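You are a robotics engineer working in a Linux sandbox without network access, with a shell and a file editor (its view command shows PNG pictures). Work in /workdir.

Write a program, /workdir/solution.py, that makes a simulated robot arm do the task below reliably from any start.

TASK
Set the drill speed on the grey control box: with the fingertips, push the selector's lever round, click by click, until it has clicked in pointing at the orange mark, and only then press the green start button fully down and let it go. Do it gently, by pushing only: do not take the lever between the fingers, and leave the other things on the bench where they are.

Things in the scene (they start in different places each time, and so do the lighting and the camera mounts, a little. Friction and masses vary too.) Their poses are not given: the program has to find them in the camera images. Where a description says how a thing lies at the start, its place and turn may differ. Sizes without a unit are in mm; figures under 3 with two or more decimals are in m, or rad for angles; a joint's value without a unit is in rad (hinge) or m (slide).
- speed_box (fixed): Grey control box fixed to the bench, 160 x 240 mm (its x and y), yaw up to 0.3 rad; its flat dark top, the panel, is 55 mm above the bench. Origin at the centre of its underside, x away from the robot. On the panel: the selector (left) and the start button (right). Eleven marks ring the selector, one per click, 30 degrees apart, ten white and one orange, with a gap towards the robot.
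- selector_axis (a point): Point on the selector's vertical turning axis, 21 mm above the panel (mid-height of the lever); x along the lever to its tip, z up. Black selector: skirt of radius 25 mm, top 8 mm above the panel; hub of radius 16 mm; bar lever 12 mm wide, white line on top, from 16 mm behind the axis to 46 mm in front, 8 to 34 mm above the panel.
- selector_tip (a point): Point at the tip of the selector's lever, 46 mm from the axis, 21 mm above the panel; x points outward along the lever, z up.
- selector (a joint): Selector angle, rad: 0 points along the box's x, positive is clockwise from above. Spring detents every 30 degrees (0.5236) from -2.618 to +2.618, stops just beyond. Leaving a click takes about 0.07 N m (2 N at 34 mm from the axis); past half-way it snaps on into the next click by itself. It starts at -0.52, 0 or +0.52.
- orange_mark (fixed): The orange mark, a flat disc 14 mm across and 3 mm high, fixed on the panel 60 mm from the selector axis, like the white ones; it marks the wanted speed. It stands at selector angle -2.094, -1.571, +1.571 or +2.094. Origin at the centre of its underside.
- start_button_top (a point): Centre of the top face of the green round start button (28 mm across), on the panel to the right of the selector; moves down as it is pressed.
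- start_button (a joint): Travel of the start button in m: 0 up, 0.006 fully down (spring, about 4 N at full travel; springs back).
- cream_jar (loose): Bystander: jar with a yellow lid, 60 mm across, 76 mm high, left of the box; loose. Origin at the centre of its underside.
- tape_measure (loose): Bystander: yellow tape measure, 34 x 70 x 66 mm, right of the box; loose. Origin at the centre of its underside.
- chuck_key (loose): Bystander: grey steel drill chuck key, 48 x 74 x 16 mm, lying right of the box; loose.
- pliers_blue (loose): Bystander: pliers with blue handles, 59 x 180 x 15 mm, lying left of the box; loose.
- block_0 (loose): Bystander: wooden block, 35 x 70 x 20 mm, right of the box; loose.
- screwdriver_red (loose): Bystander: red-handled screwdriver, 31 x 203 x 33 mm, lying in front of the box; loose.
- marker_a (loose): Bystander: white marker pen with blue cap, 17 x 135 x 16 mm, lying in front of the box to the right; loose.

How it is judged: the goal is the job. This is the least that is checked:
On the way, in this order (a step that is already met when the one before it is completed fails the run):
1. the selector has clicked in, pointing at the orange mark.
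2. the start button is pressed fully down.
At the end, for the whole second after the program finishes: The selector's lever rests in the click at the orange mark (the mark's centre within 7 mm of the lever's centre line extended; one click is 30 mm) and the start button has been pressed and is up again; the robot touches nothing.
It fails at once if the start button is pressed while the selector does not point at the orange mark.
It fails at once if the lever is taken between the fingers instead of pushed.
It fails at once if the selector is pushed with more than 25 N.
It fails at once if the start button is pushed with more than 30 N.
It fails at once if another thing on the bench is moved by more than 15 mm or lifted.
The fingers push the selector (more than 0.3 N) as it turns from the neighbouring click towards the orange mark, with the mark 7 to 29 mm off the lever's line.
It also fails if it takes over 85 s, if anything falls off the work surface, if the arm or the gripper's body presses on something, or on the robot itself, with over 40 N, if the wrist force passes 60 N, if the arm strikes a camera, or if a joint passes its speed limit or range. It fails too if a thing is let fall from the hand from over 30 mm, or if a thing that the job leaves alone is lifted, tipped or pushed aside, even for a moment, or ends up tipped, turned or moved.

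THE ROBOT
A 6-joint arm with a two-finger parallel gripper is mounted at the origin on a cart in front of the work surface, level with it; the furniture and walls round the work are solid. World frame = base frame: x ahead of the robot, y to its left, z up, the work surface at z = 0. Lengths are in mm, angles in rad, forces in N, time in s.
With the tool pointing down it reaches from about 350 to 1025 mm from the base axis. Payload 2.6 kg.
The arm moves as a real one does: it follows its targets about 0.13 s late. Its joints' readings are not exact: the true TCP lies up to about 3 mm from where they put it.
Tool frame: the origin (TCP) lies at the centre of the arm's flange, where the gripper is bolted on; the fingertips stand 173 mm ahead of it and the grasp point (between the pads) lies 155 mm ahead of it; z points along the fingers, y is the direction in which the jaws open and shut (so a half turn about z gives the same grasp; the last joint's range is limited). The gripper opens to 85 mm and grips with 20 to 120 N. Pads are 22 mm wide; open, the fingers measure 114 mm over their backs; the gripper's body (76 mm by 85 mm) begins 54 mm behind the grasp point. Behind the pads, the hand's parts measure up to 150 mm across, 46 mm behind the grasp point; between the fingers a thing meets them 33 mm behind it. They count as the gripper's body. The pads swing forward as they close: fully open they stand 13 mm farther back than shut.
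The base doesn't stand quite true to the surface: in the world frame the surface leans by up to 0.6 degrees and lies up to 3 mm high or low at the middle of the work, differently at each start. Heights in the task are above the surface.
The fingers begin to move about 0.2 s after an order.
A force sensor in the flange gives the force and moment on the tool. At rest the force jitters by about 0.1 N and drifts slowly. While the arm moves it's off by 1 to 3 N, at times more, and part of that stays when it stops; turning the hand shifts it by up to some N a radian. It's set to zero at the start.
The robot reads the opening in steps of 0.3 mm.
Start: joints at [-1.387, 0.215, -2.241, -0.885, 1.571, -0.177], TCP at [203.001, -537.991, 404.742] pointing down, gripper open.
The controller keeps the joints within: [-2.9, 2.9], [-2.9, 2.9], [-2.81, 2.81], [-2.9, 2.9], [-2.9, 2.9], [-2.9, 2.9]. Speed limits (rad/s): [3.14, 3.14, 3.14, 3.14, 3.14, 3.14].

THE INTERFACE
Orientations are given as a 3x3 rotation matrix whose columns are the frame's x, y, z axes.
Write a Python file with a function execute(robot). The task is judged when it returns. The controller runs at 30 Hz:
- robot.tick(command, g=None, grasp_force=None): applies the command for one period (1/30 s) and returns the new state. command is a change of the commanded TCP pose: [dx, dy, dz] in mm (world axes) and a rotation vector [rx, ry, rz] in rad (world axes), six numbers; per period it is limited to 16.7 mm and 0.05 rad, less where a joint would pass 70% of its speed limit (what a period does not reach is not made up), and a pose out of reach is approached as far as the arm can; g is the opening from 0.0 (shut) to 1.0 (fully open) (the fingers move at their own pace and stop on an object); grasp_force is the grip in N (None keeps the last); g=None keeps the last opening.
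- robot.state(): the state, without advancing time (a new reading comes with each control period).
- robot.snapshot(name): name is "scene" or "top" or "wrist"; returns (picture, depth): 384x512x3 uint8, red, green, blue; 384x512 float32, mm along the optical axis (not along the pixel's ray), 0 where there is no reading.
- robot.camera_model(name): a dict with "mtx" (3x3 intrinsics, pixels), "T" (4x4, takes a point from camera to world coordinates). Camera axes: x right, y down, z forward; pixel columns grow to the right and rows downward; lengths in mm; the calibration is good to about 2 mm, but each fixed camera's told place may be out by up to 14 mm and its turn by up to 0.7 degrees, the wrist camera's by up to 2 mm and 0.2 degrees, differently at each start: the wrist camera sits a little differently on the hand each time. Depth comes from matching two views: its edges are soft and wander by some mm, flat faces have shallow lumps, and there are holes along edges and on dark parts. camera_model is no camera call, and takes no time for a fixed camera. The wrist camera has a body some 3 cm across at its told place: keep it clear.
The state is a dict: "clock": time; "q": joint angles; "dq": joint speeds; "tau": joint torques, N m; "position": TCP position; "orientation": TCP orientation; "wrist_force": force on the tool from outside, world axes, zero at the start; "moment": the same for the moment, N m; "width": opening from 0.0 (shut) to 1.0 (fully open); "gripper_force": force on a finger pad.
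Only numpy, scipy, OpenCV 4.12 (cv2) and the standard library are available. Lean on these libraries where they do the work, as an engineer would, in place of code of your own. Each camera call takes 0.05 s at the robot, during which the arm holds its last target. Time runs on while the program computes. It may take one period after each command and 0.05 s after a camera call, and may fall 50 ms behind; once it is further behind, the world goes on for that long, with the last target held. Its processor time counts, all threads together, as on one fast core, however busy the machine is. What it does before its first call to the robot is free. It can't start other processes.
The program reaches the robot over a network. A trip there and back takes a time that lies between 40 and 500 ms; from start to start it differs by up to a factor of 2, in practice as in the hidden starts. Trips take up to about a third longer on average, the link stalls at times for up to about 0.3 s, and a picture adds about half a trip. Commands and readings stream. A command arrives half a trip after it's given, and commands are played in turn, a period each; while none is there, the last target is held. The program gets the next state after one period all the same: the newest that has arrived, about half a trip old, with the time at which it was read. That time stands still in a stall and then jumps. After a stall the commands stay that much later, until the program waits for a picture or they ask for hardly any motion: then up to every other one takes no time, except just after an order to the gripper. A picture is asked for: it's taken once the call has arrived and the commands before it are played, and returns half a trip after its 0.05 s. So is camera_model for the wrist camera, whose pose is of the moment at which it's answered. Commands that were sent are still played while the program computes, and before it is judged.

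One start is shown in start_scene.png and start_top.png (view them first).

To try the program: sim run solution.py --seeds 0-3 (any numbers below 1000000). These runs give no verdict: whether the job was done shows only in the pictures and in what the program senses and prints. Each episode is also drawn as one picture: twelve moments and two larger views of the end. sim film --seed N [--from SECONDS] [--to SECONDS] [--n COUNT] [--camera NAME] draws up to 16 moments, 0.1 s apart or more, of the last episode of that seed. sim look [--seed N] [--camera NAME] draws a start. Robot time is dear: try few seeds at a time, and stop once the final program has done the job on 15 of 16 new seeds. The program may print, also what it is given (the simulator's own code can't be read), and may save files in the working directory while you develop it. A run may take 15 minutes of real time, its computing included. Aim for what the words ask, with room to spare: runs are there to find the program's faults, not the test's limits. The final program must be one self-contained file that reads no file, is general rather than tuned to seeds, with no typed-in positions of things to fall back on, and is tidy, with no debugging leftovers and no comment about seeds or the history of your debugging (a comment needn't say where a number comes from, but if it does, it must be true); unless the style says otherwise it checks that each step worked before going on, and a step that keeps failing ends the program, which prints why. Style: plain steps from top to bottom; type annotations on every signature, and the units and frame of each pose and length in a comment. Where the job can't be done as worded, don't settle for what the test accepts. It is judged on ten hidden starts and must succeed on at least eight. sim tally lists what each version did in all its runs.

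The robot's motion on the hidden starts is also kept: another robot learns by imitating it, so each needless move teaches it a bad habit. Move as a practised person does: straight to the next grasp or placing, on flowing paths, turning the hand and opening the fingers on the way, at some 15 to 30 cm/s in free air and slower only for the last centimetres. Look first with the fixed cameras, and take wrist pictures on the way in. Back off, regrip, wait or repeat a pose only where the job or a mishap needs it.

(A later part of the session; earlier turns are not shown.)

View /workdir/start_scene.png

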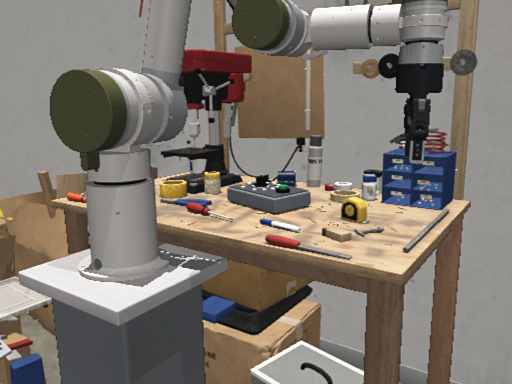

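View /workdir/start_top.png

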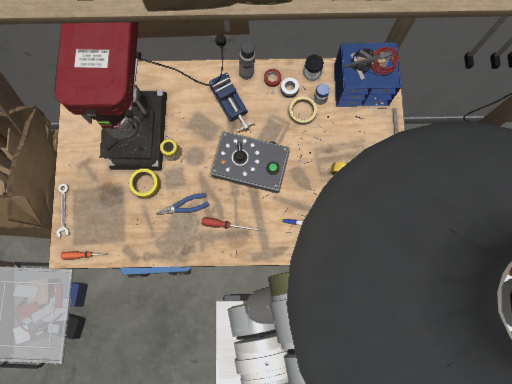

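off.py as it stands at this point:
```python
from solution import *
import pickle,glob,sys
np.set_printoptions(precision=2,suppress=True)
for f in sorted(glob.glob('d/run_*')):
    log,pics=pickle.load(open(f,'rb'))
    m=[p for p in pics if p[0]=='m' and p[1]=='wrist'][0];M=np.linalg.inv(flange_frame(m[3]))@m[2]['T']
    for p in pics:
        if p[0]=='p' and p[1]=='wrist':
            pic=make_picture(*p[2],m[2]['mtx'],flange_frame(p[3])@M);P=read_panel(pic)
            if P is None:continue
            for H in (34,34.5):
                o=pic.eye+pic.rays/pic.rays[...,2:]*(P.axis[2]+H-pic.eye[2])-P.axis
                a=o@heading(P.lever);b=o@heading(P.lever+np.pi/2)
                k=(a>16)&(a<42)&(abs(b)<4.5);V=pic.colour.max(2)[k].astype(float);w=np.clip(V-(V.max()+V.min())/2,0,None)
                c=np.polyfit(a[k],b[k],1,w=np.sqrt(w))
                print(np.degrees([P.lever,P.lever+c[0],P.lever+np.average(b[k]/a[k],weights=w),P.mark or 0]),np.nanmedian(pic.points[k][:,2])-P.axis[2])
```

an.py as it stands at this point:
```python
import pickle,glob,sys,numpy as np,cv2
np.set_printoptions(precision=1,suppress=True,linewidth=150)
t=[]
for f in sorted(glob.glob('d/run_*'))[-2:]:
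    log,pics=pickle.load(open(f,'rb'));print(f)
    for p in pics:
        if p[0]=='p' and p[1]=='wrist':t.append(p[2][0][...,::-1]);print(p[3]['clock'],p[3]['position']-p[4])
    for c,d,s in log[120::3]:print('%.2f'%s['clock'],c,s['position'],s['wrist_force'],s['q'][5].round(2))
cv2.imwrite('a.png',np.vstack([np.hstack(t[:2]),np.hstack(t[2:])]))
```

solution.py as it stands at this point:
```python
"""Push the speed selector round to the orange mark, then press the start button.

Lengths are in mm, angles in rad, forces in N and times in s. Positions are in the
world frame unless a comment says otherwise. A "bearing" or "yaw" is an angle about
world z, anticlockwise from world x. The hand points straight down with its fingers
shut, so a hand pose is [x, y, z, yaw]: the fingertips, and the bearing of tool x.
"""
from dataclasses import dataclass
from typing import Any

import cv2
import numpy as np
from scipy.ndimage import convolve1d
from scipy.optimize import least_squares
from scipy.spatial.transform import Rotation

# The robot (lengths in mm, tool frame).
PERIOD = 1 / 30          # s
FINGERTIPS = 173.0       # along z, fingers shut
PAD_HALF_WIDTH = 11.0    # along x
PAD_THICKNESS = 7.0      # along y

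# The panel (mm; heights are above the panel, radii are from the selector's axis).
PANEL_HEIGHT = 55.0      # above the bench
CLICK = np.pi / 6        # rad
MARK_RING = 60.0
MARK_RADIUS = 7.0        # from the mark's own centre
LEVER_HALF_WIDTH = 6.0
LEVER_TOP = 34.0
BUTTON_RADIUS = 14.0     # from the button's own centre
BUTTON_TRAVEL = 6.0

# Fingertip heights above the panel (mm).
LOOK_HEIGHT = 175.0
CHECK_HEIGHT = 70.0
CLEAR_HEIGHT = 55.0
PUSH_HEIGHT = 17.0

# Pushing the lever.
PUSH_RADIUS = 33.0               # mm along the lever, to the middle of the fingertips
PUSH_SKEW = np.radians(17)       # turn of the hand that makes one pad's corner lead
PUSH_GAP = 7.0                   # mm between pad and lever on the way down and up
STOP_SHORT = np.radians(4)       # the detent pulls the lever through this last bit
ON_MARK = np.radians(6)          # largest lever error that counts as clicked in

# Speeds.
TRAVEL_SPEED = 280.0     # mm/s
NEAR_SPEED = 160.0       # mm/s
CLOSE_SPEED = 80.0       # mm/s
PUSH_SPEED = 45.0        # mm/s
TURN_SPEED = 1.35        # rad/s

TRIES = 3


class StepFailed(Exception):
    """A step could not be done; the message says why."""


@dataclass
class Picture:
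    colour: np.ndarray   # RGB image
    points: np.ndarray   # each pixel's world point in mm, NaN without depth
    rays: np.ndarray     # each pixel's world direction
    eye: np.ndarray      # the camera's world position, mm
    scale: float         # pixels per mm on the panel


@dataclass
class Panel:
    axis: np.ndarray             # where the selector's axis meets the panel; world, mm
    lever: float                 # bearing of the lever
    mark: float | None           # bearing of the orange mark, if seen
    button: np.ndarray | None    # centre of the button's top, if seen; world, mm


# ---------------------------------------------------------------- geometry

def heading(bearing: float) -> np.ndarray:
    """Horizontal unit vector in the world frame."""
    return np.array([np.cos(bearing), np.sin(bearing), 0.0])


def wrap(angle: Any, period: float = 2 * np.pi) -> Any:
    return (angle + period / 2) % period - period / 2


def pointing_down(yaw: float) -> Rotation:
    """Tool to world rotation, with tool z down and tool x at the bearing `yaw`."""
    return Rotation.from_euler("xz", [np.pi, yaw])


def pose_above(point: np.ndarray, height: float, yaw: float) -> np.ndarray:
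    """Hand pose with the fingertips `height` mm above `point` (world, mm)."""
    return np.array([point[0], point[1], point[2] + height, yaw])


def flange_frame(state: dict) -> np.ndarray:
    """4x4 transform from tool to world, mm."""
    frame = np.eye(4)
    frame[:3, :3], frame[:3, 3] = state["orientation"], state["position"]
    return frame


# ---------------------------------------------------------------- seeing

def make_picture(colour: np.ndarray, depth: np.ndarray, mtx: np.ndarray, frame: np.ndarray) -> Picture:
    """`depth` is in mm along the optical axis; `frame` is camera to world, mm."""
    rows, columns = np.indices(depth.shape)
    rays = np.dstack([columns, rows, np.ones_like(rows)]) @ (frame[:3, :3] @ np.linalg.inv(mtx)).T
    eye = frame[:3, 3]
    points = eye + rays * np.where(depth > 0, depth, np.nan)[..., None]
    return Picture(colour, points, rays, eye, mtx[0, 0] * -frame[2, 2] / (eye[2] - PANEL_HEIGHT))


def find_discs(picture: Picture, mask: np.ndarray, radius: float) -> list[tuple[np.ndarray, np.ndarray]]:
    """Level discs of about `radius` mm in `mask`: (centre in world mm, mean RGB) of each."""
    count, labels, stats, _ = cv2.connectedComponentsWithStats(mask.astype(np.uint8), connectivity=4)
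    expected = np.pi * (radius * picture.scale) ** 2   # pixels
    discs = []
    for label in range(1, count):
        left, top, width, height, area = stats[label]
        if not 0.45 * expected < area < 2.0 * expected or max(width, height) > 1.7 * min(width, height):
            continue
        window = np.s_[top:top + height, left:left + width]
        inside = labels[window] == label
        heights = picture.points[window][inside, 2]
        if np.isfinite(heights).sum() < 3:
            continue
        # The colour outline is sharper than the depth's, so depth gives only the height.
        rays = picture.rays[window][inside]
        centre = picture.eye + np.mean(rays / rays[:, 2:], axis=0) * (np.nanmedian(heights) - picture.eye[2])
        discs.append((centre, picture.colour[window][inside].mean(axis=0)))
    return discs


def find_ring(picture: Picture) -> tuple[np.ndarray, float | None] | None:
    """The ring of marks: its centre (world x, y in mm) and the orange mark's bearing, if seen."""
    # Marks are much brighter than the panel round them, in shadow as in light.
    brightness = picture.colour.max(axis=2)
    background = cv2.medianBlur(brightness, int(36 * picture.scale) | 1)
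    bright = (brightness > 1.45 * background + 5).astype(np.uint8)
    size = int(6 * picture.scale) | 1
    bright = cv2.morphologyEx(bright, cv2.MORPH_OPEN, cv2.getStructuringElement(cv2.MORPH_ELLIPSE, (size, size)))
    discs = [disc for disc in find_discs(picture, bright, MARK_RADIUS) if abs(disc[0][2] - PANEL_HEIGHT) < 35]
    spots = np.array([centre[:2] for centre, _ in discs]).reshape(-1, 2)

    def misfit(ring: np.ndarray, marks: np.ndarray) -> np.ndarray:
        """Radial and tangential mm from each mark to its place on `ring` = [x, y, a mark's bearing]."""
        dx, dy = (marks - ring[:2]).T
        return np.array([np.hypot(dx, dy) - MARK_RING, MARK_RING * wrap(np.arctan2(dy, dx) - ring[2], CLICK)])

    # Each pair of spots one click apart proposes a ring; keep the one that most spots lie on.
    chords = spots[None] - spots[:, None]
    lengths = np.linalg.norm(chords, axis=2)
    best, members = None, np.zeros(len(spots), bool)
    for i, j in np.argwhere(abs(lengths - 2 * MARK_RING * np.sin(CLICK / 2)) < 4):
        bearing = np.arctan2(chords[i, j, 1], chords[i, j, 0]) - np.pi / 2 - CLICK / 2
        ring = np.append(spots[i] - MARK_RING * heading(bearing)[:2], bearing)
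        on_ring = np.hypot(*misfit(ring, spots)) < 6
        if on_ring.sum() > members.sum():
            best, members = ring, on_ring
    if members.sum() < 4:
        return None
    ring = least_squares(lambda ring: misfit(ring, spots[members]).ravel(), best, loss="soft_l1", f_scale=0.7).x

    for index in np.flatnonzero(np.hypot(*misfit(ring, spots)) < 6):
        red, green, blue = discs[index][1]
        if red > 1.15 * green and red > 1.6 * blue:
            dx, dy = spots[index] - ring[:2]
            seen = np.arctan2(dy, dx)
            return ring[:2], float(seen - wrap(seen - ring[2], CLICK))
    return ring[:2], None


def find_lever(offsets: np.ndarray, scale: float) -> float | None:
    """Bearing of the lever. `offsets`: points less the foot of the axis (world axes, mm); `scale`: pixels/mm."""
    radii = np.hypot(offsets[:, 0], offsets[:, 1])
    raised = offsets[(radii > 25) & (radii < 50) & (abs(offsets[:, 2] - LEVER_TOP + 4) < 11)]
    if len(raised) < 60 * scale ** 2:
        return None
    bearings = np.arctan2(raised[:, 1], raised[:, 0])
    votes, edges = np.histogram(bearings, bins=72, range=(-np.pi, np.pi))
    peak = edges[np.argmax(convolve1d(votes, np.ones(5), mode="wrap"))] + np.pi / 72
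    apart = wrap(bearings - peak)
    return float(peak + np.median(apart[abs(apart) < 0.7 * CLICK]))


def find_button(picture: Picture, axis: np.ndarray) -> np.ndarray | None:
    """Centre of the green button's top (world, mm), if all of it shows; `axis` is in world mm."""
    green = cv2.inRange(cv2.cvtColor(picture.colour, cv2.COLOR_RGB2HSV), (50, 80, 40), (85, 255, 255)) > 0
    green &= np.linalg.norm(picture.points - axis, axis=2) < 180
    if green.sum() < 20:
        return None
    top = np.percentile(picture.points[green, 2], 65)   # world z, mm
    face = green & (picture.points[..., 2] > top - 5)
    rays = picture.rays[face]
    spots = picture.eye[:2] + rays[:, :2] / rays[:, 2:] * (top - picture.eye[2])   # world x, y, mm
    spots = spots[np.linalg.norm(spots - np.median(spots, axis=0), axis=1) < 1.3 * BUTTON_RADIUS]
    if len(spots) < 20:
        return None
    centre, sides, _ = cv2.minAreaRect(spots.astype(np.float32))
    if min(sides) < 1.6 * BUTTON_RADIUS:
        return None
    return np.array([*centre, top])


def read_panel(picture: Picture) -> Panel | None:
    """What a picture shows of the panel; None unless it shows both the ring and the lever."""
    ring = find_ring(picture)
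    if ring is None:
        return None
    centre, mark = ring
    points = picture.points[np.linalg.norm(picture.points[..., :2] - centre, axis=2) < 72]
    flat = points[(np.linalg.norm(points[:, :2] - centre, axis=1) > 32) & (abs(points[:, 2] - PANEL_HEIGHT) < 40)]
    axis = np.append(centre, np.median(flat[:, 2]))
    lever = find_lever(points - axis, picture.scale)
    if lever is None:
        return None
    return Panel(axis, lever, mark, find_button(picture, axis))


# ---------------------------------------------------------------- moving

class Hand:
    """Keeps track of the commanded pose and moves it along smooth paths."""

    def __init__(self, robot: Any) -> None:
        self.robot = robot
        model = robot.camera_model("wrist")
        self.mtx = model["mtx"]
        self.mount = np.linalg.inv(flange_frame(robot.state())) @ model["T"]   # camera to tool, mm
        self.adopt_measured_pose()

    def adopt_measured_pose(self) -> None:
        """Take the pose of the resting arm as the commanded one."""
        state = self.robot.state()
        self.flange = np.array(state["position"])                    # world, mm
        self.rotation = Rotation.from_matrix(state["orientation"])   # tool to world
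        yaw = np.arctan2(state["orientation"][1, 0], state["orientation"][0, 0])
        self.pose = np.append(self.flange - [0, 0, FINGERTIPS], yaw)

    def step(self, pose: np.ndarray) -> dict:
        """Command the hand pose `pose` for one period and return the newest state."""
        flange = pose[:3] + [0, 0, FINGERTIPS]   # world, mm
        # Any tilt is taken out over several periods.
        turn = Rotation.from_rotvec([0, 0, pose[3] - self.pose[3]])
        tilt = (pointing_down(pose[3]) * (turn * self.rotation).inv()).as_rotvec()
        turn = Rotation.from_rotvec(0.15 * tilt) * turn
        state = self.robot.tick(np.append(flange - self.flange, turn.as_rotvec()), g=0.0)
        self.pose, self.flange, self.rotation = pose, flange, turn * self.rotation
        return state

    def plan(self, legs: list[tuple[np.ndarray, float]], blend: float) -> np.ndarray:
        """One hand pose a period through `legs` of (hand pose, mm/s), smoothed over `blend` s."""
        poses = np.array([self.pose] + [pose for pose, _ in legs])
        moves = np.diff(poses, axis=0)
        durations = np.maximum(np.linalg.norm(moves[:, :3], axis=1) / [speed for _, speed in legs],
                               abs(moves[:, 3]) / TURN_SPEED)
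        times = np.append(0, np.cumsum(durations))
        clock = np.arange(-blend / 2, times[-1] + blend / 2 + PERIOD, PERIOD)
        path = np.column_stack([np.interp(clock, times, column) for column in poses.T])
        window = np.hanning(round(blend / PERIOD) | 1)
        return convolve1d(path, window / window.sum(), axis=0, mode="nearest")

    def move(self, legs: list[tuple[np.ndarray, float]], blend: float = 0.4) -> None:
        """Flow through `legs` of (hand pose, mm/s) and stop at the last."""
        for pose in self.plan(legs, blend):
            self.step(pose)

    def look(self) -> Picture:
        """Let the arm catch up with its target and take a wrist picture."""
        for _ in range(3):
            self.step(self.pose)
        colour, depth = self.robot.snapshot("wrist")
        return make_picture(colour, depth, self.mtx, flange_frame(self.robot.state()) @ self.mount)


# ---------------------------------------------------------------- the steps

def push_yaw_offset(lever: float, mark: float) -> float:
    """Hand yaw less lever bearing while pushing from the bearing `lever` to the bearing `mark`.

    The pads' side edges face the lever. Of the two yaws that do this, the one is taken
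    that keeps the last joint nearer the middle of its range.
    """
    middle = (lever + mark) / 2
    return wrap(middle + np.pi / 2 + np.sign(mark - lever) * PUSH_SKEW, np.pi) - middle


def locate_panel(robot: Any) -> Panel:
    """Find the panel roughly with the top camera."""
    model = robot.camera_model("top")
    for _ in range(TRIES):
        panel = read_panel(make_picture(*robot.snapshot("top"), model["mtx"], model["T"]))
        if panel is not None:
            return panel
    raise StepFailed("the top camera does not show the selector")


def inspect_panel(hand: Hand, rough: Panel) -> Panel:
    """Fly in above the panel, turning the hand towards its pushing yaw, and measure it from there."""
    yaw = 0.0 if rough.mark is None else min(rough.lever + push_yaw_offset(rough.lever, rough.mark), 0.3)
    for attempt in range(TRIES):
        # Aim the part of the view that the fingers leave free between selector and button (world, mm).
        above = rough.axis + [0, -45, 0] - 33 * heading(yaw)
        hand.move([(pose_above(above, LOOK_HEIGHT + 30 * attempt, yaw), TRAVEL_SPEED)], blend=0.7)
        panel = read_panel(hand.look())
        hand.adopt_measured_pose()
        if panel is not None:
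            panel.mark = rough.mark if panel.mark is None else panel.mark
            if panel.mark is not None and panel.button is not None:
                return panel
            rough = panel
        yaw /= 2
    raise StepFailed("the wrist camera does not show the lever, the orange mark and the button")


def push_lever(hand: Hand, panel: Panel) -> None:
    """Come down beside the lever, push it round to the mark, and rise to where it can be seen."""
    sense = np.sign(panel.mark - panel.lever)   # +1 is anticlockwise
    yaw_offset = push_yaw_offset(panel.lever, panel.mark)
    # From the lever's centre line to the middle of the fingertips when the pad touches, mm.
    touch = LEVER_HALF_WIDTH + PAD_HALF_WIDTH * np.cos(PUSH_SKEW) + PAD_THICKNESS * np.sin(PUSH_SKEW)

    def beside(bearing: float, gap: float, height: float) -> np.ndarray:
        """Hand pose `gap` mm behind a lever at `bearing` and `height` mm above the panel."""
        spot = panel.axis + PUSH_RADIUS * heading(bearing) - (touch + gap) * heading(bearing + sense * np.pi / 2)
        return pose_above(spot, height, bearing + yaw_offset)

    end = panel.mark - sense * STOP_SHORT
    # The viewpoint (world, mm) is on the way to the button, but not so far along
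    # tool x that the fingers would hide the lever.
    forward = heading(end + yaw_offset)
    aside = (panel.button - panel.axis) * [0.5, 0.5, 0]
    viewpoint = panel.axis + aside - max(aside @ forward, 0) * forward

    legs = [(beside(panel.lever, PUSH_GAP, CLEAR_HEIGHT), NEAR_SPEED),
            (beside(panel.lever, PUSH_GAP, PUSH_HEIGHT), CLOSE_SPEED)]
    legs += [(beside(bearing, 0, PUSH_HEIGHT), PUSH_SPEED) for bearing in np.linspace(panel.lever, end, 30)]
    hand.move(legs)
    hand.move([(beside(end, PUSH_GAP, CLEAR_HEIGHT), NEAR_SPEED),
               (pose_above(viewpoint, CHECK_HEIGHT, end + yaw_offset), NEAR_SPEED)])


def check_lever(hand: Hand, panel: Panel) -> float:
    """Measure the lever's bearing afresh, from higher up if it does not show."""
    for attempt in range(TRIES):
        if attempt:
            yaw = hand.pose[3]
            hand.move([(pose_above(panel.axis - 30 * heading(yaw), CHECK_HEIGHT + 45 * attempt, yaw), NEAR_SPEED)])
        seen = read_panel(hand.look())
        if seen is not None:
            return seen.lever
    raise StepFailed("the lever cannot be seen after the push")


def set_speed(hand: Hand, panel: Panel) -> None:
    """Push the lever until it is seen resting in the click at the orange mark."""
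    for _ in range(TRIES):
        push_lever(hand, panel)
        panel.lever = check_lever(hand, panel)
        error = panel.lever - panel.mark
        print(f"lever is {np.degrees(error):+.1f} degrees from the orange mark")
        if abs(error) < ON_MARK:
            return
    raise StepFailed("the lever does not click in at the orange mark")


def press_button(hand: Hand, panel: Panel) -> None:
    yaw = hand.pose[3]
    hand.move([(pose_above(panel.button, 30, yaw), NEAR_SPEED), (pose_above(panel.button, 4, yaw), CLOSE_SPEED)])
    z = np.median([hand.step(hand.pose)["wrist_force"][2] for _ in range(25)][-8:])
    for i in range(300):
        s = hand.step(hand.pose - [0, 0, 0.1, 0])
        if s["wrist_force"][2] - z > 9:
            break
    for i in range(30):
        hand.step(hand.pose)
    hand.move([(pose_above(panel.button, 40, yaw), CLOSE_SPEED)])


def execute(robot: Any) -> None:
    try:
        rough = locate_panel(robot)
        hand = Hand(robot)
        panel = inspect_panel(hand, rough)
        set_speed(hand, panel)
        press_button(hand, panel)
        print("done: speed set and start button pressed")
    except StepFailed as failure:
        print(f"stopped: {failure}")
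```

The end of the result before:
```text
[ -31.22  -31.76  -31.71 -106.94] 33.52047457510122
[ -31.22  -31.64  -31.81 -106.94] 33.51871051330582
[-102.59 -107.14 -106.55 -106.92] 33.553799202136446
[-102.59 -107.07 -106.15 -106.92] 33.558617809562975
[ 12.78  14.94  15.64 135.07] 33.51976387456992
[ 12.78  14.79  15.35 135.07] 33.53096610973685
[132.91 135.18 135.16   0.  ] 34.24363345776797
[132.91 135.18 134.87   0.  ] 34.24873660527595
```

```bash
cd /workdir; python3 - <<'E'
s=open('solution.py').read()
def rep(a,b):
    global s
    assert s.count(a)==1,a
    s=s.replace(a,b)
rep("PUSH_HEIGHT = 17.0","PUSH_HEIGHT = 19.0")
rep("ON_MARK = np.radians(6) ","ON_MARK = np.radians(4.5)")
rep("ON_MARK = np.radians(4.5)         #","ON_MARK = np.radians(4.5)        #")
rep("""# Speeds.
""","""# Pressing the button.
HOVER = 6.0              # mm above the button's top at which the press proper begins
HEIGHT_DOUBT = 5.0       # mm by which the button may be higher or lower than it was seen
END_STOP_FORCE = 6.5     # N; clearly more than the spring gives at full travel

# Speeds.
""")
rep("TURN_SPEED =","PRESS_SPEED = 15.0       # mm/s\nTURN_SPEED =")
rep("def find_discs(",'''def on_level(picture: Picture, pixels: Any, z: float) -> np.ndarray:
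    """World points (mm) at which the rays of `pixels` (a mask or index) meet the level at world `z` mm."""
    rays = picture.rays[pixels]
    return picture.eye + rays / rays[..., 2:] * (z - picture.eye[2])


def find_discs(''')
rep("""        rays = picture.rays[window][inside]
        centre = picture.eye + np.mean(rays / rays[:, 2:], axis=0) * (np.nanmedian(heights) - picture.eye[2])
""","""        centre = on_level(picture, window, np.nanmedian(heights))[inside].mean(axis=0)
""")
a=s.index("def find_lever(");b=s.index("def find_button(")
s=s[:a]+'''def find_lever(picture: Picture, axis: np.ndarray) -> float | None:
    """Bearing of the lever, if it shows; `axis` is in world mm."""
    # Roughly: the direction in which something stands lever-high outside the skirt.
    offsets = picture.points - axis   # world axes, mm
    radii = np.hypot(offsets[..., 0], offsets[..., 1])
    raised = offsets[(radii > 25) & (radii < 50) & (abs(offsets[..., 2] - LEVER_TOP + 4) < 11)]
    if len(raised) < 60 * picture.scale ** 2:
        return None
    bearings = np.arctan2(raised[:, 1], raised[:, 0])
    votes, edges = np.histogram(bearings, bins=72, range=(-np.pi, np.pi))
    peak = edges[np.argmax(convolve1d(votes, np.ones(5), mode="wrap"))] + np.pi / 72
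    apart = wrap(bearings - peak)
    bearing = float(peak + np.median(apart[abs(apart) < 0.7 * CLICK]))
    if picture.scale < 0.6:
        return bearing

    # Finely, in a close view: the white line on its top.
    top = (radii < 50) & (abs(offsets[..., 2] - LEVER_TOP) < 5)
    spots = on_level(picture, top, axis[2] + LEVER_TOP) - axis   # world axes, mm
    along, across = spots @ heading(bearing), spots @ heading(bearing + np.pi / 2)
    strip = (along > 18) & (along < 42) & (abs(across) < 5)
    brightness = picture.colour[top].max(axis=1)
    line = strip & (brightness > max(0.45 * brightness[strip].max(initial=0), 60))
    if line.sum() < 10:
        return None
    return bearing + float(np.median(np.arctan2(across[line], along[line])))


def find_green(picture: Picture, centre: np.ndarray, reach: float) -> np.ndarray:
    """Mask of the green pixels within `reach` mm of `centre` (world, mm)."""
    green = cv2.inRange(cv2.cvtColor(picture.colour, cv2.COLOR_RGB2HSV), (50, 80, 40), (85, 255, 255)) > 0
    return green & (np.linalg.norm(picture.points - centre, axis=2) < reach)


'''+s[b:]
rep("""    green = cv2.inRange(cv2.cvtColor(picture.colour, cv2.COLOR_RGB2HSV), (50, 80, 40), (85, 255, 255)) > 0
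    green &= np.linalg.norm(picture.points - axis, axis=2) < 180
""","""    green = find_green(picture, axis, 180)
""")
rep("""    rays = picture.rays[face]
    spots = picture.eye[:2] + rays[:, :2] / rays[:, 2:] * (top - picture.eye[2])   # world x, y, mm
""","""    spots = on_level(picture, face, top)[:, :2]   # world x, y, mm
""")
rep("find_lever(points - axis, picture.scale)","find_lever(picture, axis)")
rep("""        self.pose = np.append(self.flange""","""        self.pose = np.append(self.flange""")
rep("""        colour, depth = self.robot.snapshot("wrist")
""","""        colour, depth = self.robot.snapshot("wrist")
        self.adopt_measured_pose()
""")
rep("""        panel = read_panel(hand.look())
        hand.adopt_measured_pose()
""","""        panel = read_panel(hand.look())
""")
a=s.index("def press_button(");b=s.index("def execute(")
s=s[:a]+'''def press_to_end_stop(hand: Hand, button: np.ndarray) -> bool:
    """Go to the button (its top, world mm) and press; True once its end stop is felt."""
    yaw = hand.pose[3]
    approach = [(pose_above(button, 30, yaw), NEAR_SPEED), (pose_above(button, HOVER, yaw), CLOSE_SPEED)]
    forces = [hand.step(pose)["wrist_force"][2] for pose in hand.plan(approach, 0.4)]   # world z, N
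    unloaded = 0.0
    for _ in range(round(15 / PERIOD)):
        state = hand.robot.state()
        height = state["position"][2] - FINGERTIPS - button[2]   # mm, fingertips above the button's top
        if height > HOVER - 2:
            unloaded = np.median(forces[-9:])
        force = np.mean(forces[-3:]) - unloaded
        if force > END_STOP_FORCE:
            return abs(height + BUTTON_TRAVEL) < HEIGHT_DOUBT
        if height < -BUTTON_TRAVEL - HEIGHT_DOUBT:
            return False
        # Readings come late and the end stop is stiff. So the target may lead the last reading
        # only by the travel that the spring's force shows to be left, and a little more (mm).
        lead = 0.65 + 1.3 * np.clip(2.8 - force, 0, 2.8)
        room = hand.pose[2] - (button[2] + height - lead)
        descent = np.clip(0.4 * room, 0.003, PRESS_SPEED * PERIOD)
        forces.append(hand.step(hand.pose - [0, 0, descent, 0])["wrist_force"][2])
    return False


def start_drill(hand: Hand, panel: Panel) -> None:
    """Press the start button fully down, let it go and see that it is up again."""
    for _ in range(TRIES):
        pressed = press_to_end_stop(hand, panel.button)
        hand.move([(pose_above(panel.button, 50, hand.pose[3]), NEAR_SPEED)], blend=0.3)
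        picture = hand.look()
        if pressed:
            heights = picture.points[find_green(picture, panel.button, 25), 2]   # world z, mm
            if len(heights) < 20 or np.percentile(heights, 65) < panel.button[2] - BUTTON_TRAVEL / 2:
                raise StepFailed("the start button is not seen to come up again")
            return
        seen = find_button(picture, panel.axis)
        panel.button = panel.button if seen is None else seen
    raise StepFailed("the start button's end stop is not felt where it should be")


'''+s[b:]
rep("        press_button(hand, panel)","        start_drill(hand, panel)")
open('solution.py','w').write(s)
E
sed -i "s/print(r); return r/print(r and (r.axis.round(1),round(np.degrees(r.lever),1),r.mark and round(np.degrees(r.mark),1),r.button is not None and r.button.round(1))); return r/; s/st=robot.state();r=robot.snapshot('wrist')/pass/" wrap.txt
python3 off.py; cat solution.py wrap.txt > dbg.py; sim run dbg.py --seeds 2-5
```

```text
[ -31.6   -31.77  -31.71 -106.94] 33.51523268581147
[ -31.6   -31.64  -31.81 -106.94] 33.51523268581147
[-106.73 -106.98 -106.58 -106.92] 33.662252945427724
[-106.73 -106.99 -106.18 -106.92] 33.64813502850808
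[ 15.47  14.96  15.64 135.07] 33.54768075175903
[ 15.47  14.81  15.35 135.07] 33.54751216442176
[135.13 135.2  135.16   0.  ] 34.2748617536475
[135.13 135.2  134.86   0.  ] 34.28251811286084
seed 2: ran (16.41 s, 0.05 s of it while the program computed)
  peaks (forces smoothed over 0.04 s; joint_speed as a share of its limit): {'wrist_N': 9.46, 'joint_speed': 0.36}
  printed:
    (array([513.4, -63.4,  67.8]), np.float64(-42.3), np.float64(75.7), False)
    (array([501.6, -66.5,  50.8]), np.float64(-44.7), np.float64(75.5), array([ 463.6, -177.2,   72.3]))
    (array([499.7, -68.3,  51.2]), np.float64(75.9), np.float64(75.5), array([ 462.6, -178.9,   72.7]))
    lever is +0.4 degrees from the orange mark
    done: speed set and start button pressed
    d/run_1799224434536.pkl
seed 3: ran (13.88 s, 0.06 s of it while the program computed)
  peaks (forces smoothed over 0.04 s; joint_speed as a share of its limit): {'wrist_N': 13.37, 'joint_speed': 0.36}
  printed:
    (array([488.6, -90.2,  57.2]), np.float64(32.9), np.float64(-87.0), False)
    (array([487. , -76.3,  49.4]), np.float64(32.9), np.float64(-87.5), array([ 482.6, -193.2,   70.8]))
    (array([487. , -76.1,  50.4]), np.float64(-87.9), np.float64(-87.3), array([ 483.6, -193.3,   71.7]))
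    lever is -0.3 degrees from the orange mark
    done: speed set and start button pressed
    d/run_1799224431296.pkl
seed 4: ran (15.03 s, 0.11 s of it while the program computed)
  peaks (forces smoothed over 0.04 s; joint_speed as a share of its limit): {'wrist_N': 11.98, 'joint_speed': 0.36}
  printed:
    (array([559.5, 117.5,  44.3]), np.float64(-23.0), np.float64(74.7), array([518. ,   6.7,  67.2]))
    (array([569.3, 113.4,  53.6]), np.float64(-28.0), None, array([529.7,   3.7,  76.2]))
    (array([568.6, 114. ,  53.8]), np.float64(75.1), np.float64(75.3), array([530.9,   4.2,  76.4]))
    lever is +0.4 degrees from the orange mark
    done: speed set and start button pressed
    d/run_1799224432844.pkl
seed 5: ran (23.6 s, 0.06 s of it while the program computed)
  peaks (forces smoothed over 0.04 s; joint_speed as a share of its limit): {'wrist_N': 8.12, 'joint_speed': 0.36}
  printed:
    (array([491.5, -19.6,  47.4]), np.float64(-42.2), np.float64(-127.9), array([ 462.9, -134.3,   67.5]))
    (array([492.9, -18.4,  49.7]), np.float64(-38.0), np.float64(-127.9), array([ 467.8, -131.9,   70.8]))
    (array([492. , -19. ,  50.4]), np.float64(-127.6), np.float64(-128.0), array([ 466.8, -133.2,   71.8]))
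    lever is +0.2 degrees from the orange mark
    done: speed set and start button pressed
    d/run_1799224440603.pkl
seed 2 drawn, picture: /workdir/pics/film_9_2.png
seed 3 drawn, picture: /workdir/pics/film_9_3.png
seed 4 drawn, picture: /workdir/pics/film_9_4.png
seed 5 drawn, picture: /workdir/pics/film_9_5.png
4 run
```

```bash
cd /workdir; cat > an.py <<'E'
import pickle,glob,sys,numpy as np,cv2
np.set_printoptions(precision=1,suppress=True,linewidth=150)
N=int(sys.argv[1]);t=[];pl=[]
for f in sorted(glob.glob('d/run_*'))[-N:]:
    log,pics=pickle.load(open(f,'rb'))
    w=[p for p in pics if p[0]=='p' and p[1]=='wrist']
    t.append(np.vstack([cv2.resize(p[2][0][...,::-1],(480,360)) for p in w[:3]]))
    T=np.array([s['clock'] for c,d,s in log]);Z=np.array([s['position'][2] for c,d,s in log]);F=np.array([s['wrist_force'][2] for c,d,s in log]);C=np.array([c[2] for c,d,s in log])
    print(f,[round(p[3]['clock'],1) for p in w],[round(float((p[3]['position']-p[4])[2]),2) for p in w],'q6',np.round([min(s['q'][5] for c,d,s in log),max(s['q'][5] for c,d,s in log)],2))
    k=T>w[1][3]['clock'];im=np.full((400,480,3),255,'u1');z0=Z[k].min();t0=T[k][0]
    for y in range(0,400,20):cv2.line(im,(0,y),(480,y),(225,)*3)
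    for x in range(0,480,40):cv2.line(im,(x,0),(x,400),(225,)*3)
    for v,c in((Z-z0,(255,0,0)),(C-z0,(0,160,0)),(F-np.median(F[k][:8]),(0,0,255))):
        cv2.polylines(im,[np.c_[(T[k]-t0)*40,340-v[k]*20].astype('i4')],False,c)
    t[-1]=np.vstack([t[-1],im])
cv2.imwrite('a.png',np.hstack(t[:4]))
if N>4:cv2.imwrite('b.png',np.hstack(t[4:8]))
E
python3 an.py 4
```

View /workdir/a.png

```text
d/run_1799224431296.pkl [3.1, 8.3, 12.5] [0.33, -0.04, -1.99] q6 [-2.1 -0.2]
d/run_1799224432844.pkl [4.2, 9.1, 13.7] [0.08, 0.08, -2.67] q6 [-0.2  1.7]
d/run_1799224434536.pkl [3.7, 9.2, 15.0] [0.22, -0.2, -2.03] q6 [-0.6  1.7]
d/run_1799224440603.pkl [3.4, 7.9, 22.2] [0.2, -0.61, -2.03] q6 [-0.8  0.6]
```

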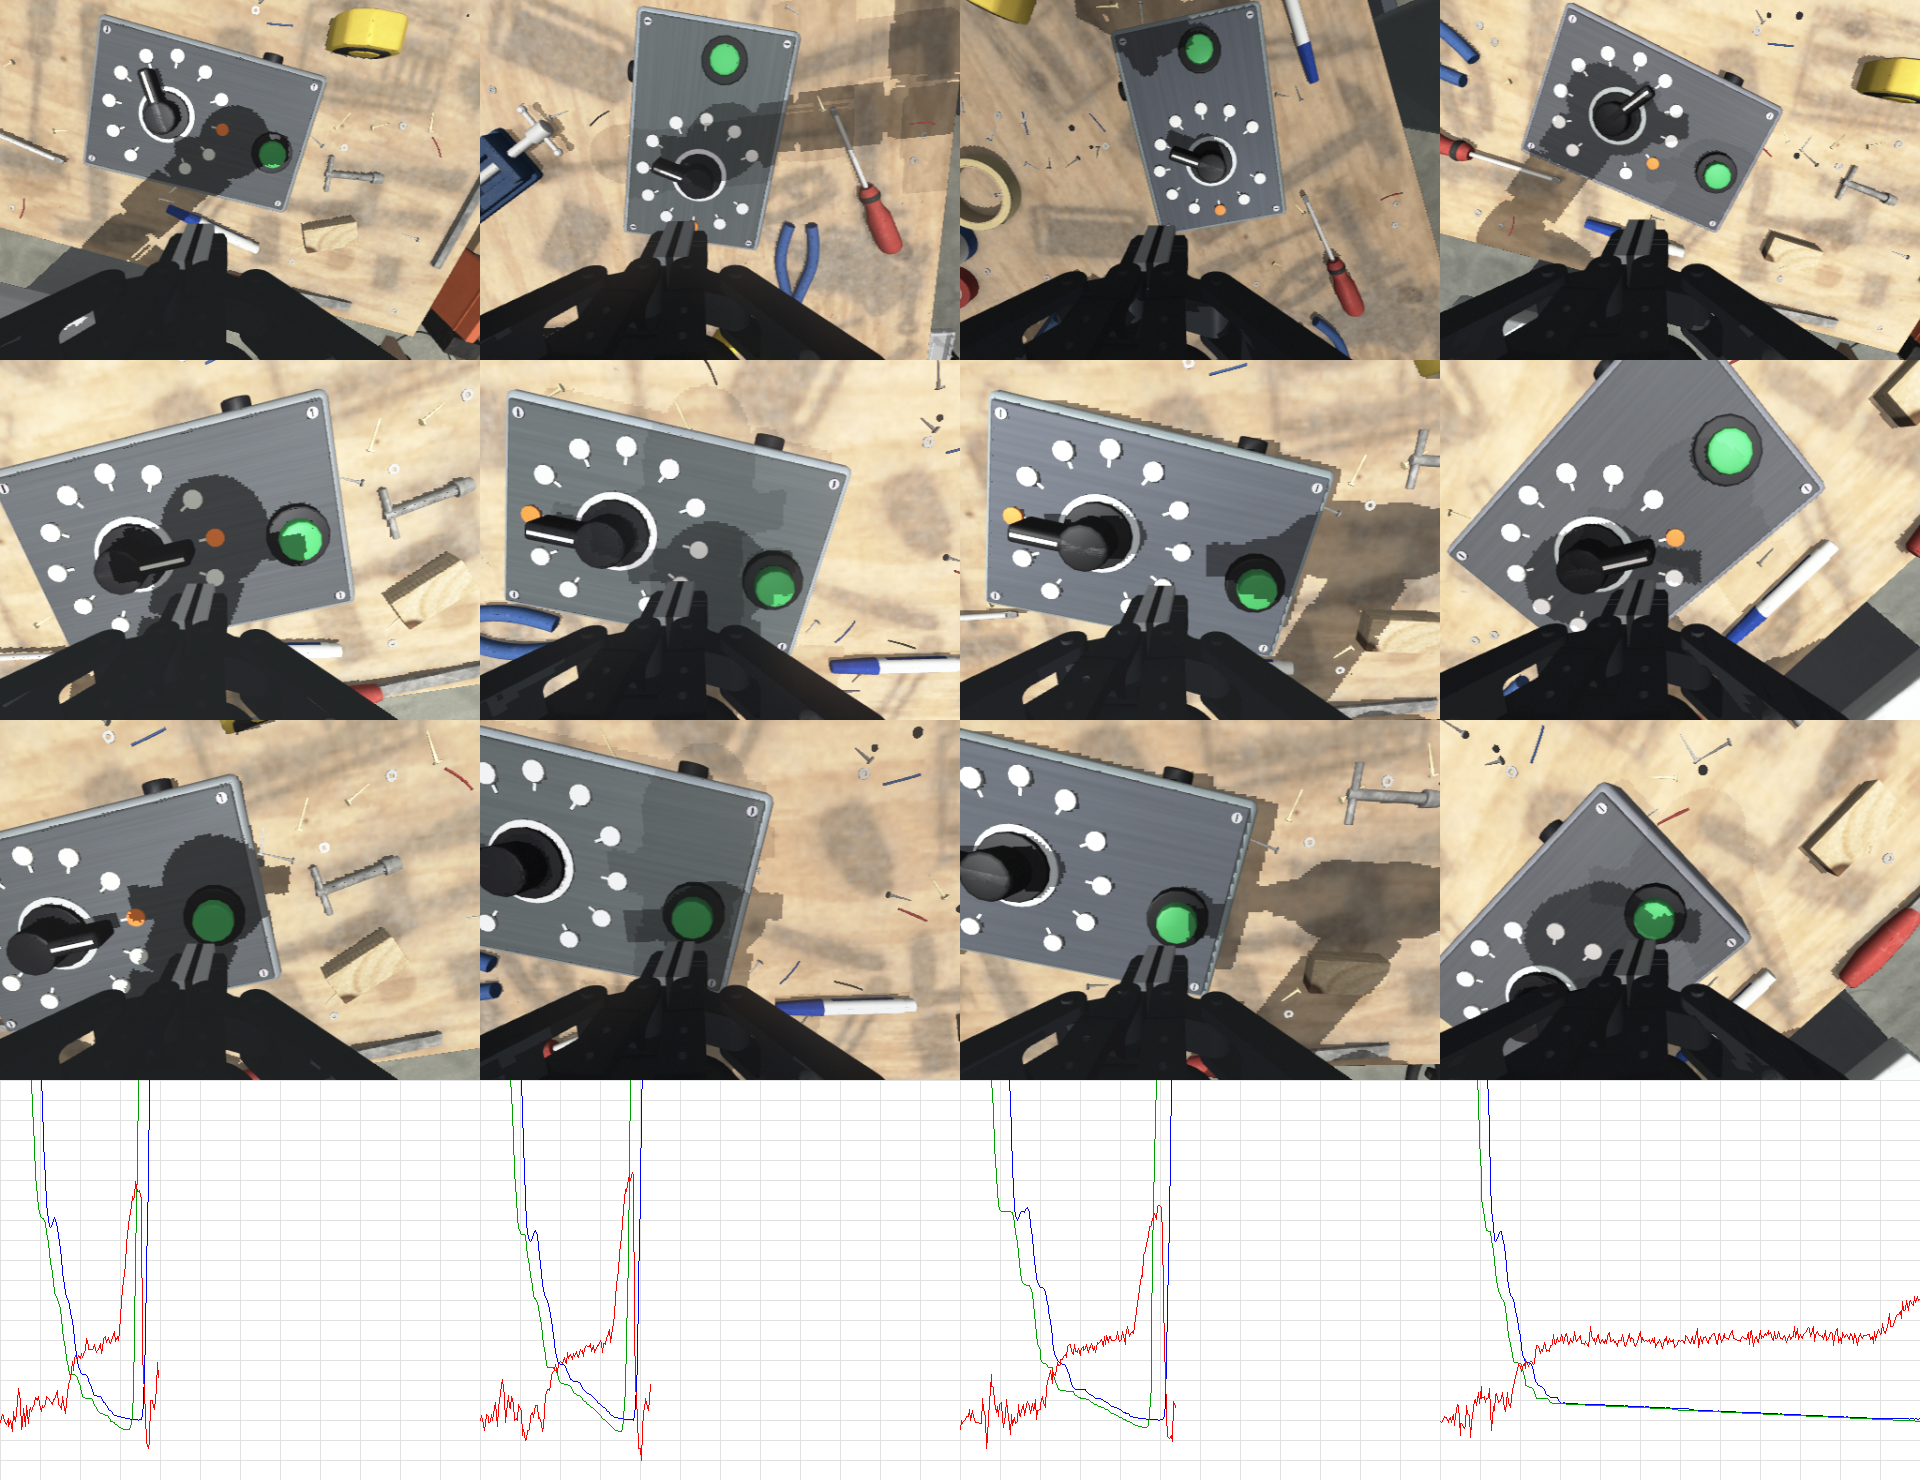

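```bash
cd /workdir; python3 - <<'E'
s=open('solution.py').read()
def rep(a,b):
    global s
    assert s.count(a)==1,a
    s=s.replace(a,b)
rep("""# The robot (lengths in mm, tool frame).
PERIOD = 1 / 30          # s
FINGERTIPS = 173.0       # along z, fingers shut
PAD_HALF_WIDTH = 11.0    # along x
PAD_THICKNESS = 7.0      # along y
""","""# The robot.
PERIOD = 1 / 30          # s
HOME = np.array([203.001, -537.991, 404.742])   # the TCP's commanded place at the start; world, mm
FINGERTIPS = 173.0       # mm along tool z, fingers shut
PAD_HALF_WIDTH = 11.0    # mm along tool x
PAD_THICKNESS = 7.0      # mm along tool y
OFF_TARGET = 6.0         # mm from its target beyond which the resting arm has not arrived
""")
rep("PUSH_GAP = 7.0 ","PUSH_GAP = 10.0")
rep("HOVER = 6.0              # mm above the button's top at which the press proper begins\n","")
rep("PRESS_SPEED = 15.0 ","PRESS_SPEED = 20.0 ")
a=s.index("        self.mount = ");b=s.index("    def plan(")
s=s[:a]+'''        start = flange_frame(robot.state())
        self.mount = np.linalg.inv(start) @ model["T"]   # camera to tool, mm
        self.pose = pose_above(HOME, -FINGERTIPS, np.arctan2(start[1, 0], start[0, 0]))   # commanded hand pose
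        robot.tick(np.zeros(6), g=0.0)   # the fingers shut during the first move

    def step(self, pose: np.ndarray) -> dict:
        """Command the hand pose `pose` for one period and return the newest state."""
        dx, dy, dz, turn = pose - self.pose
        self.pose = pose
        return self.robot.tick(np.array([dx, dy, dz, 0, 0, turn]))

'''+s[b:]
a=s.index("    def look(");b=s.index("# ---------------------------------------------------------------- the steps")
s=s[:a]+'''    def look(self) -> Picture:
        """Let the arm catch up with its target, check that it has, and take a wrist picture."""
        for _ in range(4):
            self.step(self.pose)
        colour, depth = self.robot.snapshot("wrist")
        flange = flange_frame(self.robot.state())
        miss = np.linalg.norm(flange[:3, 3] - [0, 0, FINGERTIPS] - self.pose[:3])   # mm
        if miss > OFF_TARGET:
            ...
        return make_picture(colour, depth, self.mtx, flange @ self.mount)


'''+s[b:]
rep('''        for _ in range(4):
            self.step(self.pose)
        colour, depth = self.robot.snapshot("wrist")
        flange = flange_frame(self.robot.state())
        miss = np.linalg.norm(flange[:3, 3] - [0, 0, FINGERTIPS] - self.pose[:3])   # mm
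        if miss > OFF_TARGET:
            ...
        return make_picture(colour, depth, self.mtx, flange @ self.mount)
''','''        for _ in range(TRIES):
            for _ in range(4):
                self.step(self.pose)
            colour, depth = self.robot.snapshot("wrist")
            flange = flange_frame(self.robot.state())
            if np.linalg.norm(flange[:3, 3] - [0, 0, FINGERTIPS] - self.pose[:3]) < OFF_TARGET:
                return make_picture(colour, depth, self.mtx, flange @ self.mount)
        raise StepFailed("the arm does not reach its target")
''')
rep("OFF_TARGET = 6.0","OFF_TARGET = 4.0")
a=s.index("def pointing_down(");b=s.index("def pose_above(")
s=s[:a]+s[b:]
rep("from scipy.spatial.transform import Rotation\n","")
rep("min(sides) < 1.6 *","min(sides) < 1.75 *")
rep('''def check_lever(hand: Hand, panel: Panel) -> float:
    """Measure the lever's bearing afresh, from higher up if it does not show."""''','''def look_again(hand: Hand, panel: Panel) -> Panel:
    """Read the panel afresh, from higher up if the lever does not show."""''')
rep("return seen.lever","return seen")
rep("""        panel.lever = check_lever(hand, panel)
""","""        seen = look_again(hand, panel)
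        panel.axis, panel.lever = seen.axis, seen.lever
        panel.button = panel.button if seen.button is None else seen.button
""")
a=s.index("    approach = [");b=s.index("        if force > END_STOP")
s=s[:a]+'''    approach = [(pose_above(button, 30, yaw), NEAR_SPEED),
                (pose_above(button, 6, yaw), CLOSE_SPEED),
                (pose_above(button, 0, yaw), PRESS_SPEED)]
    forces = [hand.step(pose)["wrist_force"][2] for pose in hand.plan(approach, 0.4)]   # world z, N
    unloaded = np.median(forces[:7])   # the first readings are from the arm still at rest
    for _ in range(round(15 / PERIOD)):
        height = hand.robot.state()["position"][2] - FINGERTIPS - button[2]   # mm above the button's top
        force = np.mean(forces[-3:]) - unloaded
'''+s[b:]
rep("lead = 0.65 +","lead = 0.8 +")
rep("np.clip(0.4 * room, 0.003,","np.clip(0.4 * room, 0.005,")
rep("NEAR_SPEED)], blend=0.3)","NEAR_SPEED)], blend=0.5)")
open('solution.py','w').write(s)
E
cat solution.py wrap.txt > dbg.py; sim run dbg.py --seeds 6-9 | grep -v drawn; python3 an.py 4
```

View /workdir/a.png

```text
seed 6: ran (15.22 s, 0.11 s of it while the program computed)
  peaks (forces smoothed over 0.04 s; joint_speed as a share of its limit): {'wrist_N': 12.44, 'joint_speed': 0.36}
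  printed:
    (array([578.9,  -8.5,  60.9]), np.float64(27.1), np.float64(86.1), False)
    (array([576.5,  -4.2,  56.9]), np.float64(24.9), np.float64(85.3), array([ 558.3, -119.2,   78.6]))
    (array([577.1,  -4.2,  57. ]), np.float64(85.0), np.float64(85.1), array([ 559.5, -118.4,   78.8]))
    lever is -0.3 degrees from the orange mark
    done: speed set and start button pressed
    d/run_1799224531544.pkl
seed 7: ran (16.65 s, 0.06 s of it while the program computed)
  peaks (forces smoothed over 0.04 s; joint_speed as a share of its limit): {'wrist_N': 12.57, 'joint_speed': 0.36}
  printed:
    (array([623.3, 125.5,  64.9]), np.float64(-11.5), np.float64(110.9), array([595.6,  10.7,  80.8]))
    (array([617.7, 124.1,  55.2]), np.float64(-9.8), np.float64(110.2), array([588.1,  10.5,  76.2]))
    (array([616.2, 123.6,  55.3]), np.float64(111.1), np.float64(110.3), False)
    lever is +0.9 degrees from the orange mark
    done: speed set and start button pressed
    d/run_1799224533228.pkl
seed 8: ran (15.36 s, 0.11 s of it while the program computed)
  peaks (forces smoothed over 0.04 s; joint_speed as a share of its limit): {'wrist_N': 11.23, 'joint_speed': 0.35}
  printed:
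    (array([561.2,  16.9,  56.6]), np.float64(12.8), np.float64(-80.4), False)
    (array([558.2,  24.6,  51.5]), np.float64(9.6), np.float64(-80.6), array([568.6, -92.1,  73.7]))
    (array([558.8,  25.5,  52.3]), np.float64(-80.5), np.float64(-80.5), array([569.4, -90.7,  74.7]))
    lever is +0.0 degrees from the orange mark
    done: speed set and start button pressed
    d/run_1799224532554.pkl
seed 9: ran (14.72 s, 0.1 s of it while the program computed)
  peaks (forces smoothed over 0.04 s; joint_speed as a share of its limit): {'wrist_N': 12.35, 'joint_speed': 0.36}
  printed:
    (array([538.1,  79.9,  48.6]), np.float64(-28.6), np.float64(-110.7), False)
    (array([519.9,  73.9,  51.3]), np.float64(-20.4), np.float64(-110.8), array([529.3, -42.1,  73.8]))
    (array([519.2,  74.4,  52. ]), np.float64(-111.1), np.float64(-110.7), array([528.4, -42.1,  74.8]))
    lever is -0.2 degrees from the orange mark
    done: speed set and start button pressed
    d/run_1799224532079.pkl
4 run
d/run_1799224531544.pkl [4.0, 8.7, 13.8] [0.32, -0.03, -1.21] q6 [-0.5  0.7]
d/run_1799224532079.pkl [3.7, 8.4, 13.4] [0.41, 0.15, -1.45] q6 [-0.9  0.5]
d/run_1799224532554.pkl [3.8, 8.7, 14.0] [0.27, -0.28, -1.14] q6 [-1.5 -0.1]
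d/run_1799224533228.pkl [4.5, 10.0, 15.2] [0.26, 0.1, -1.61] q6 [-0.7  1.5]
```

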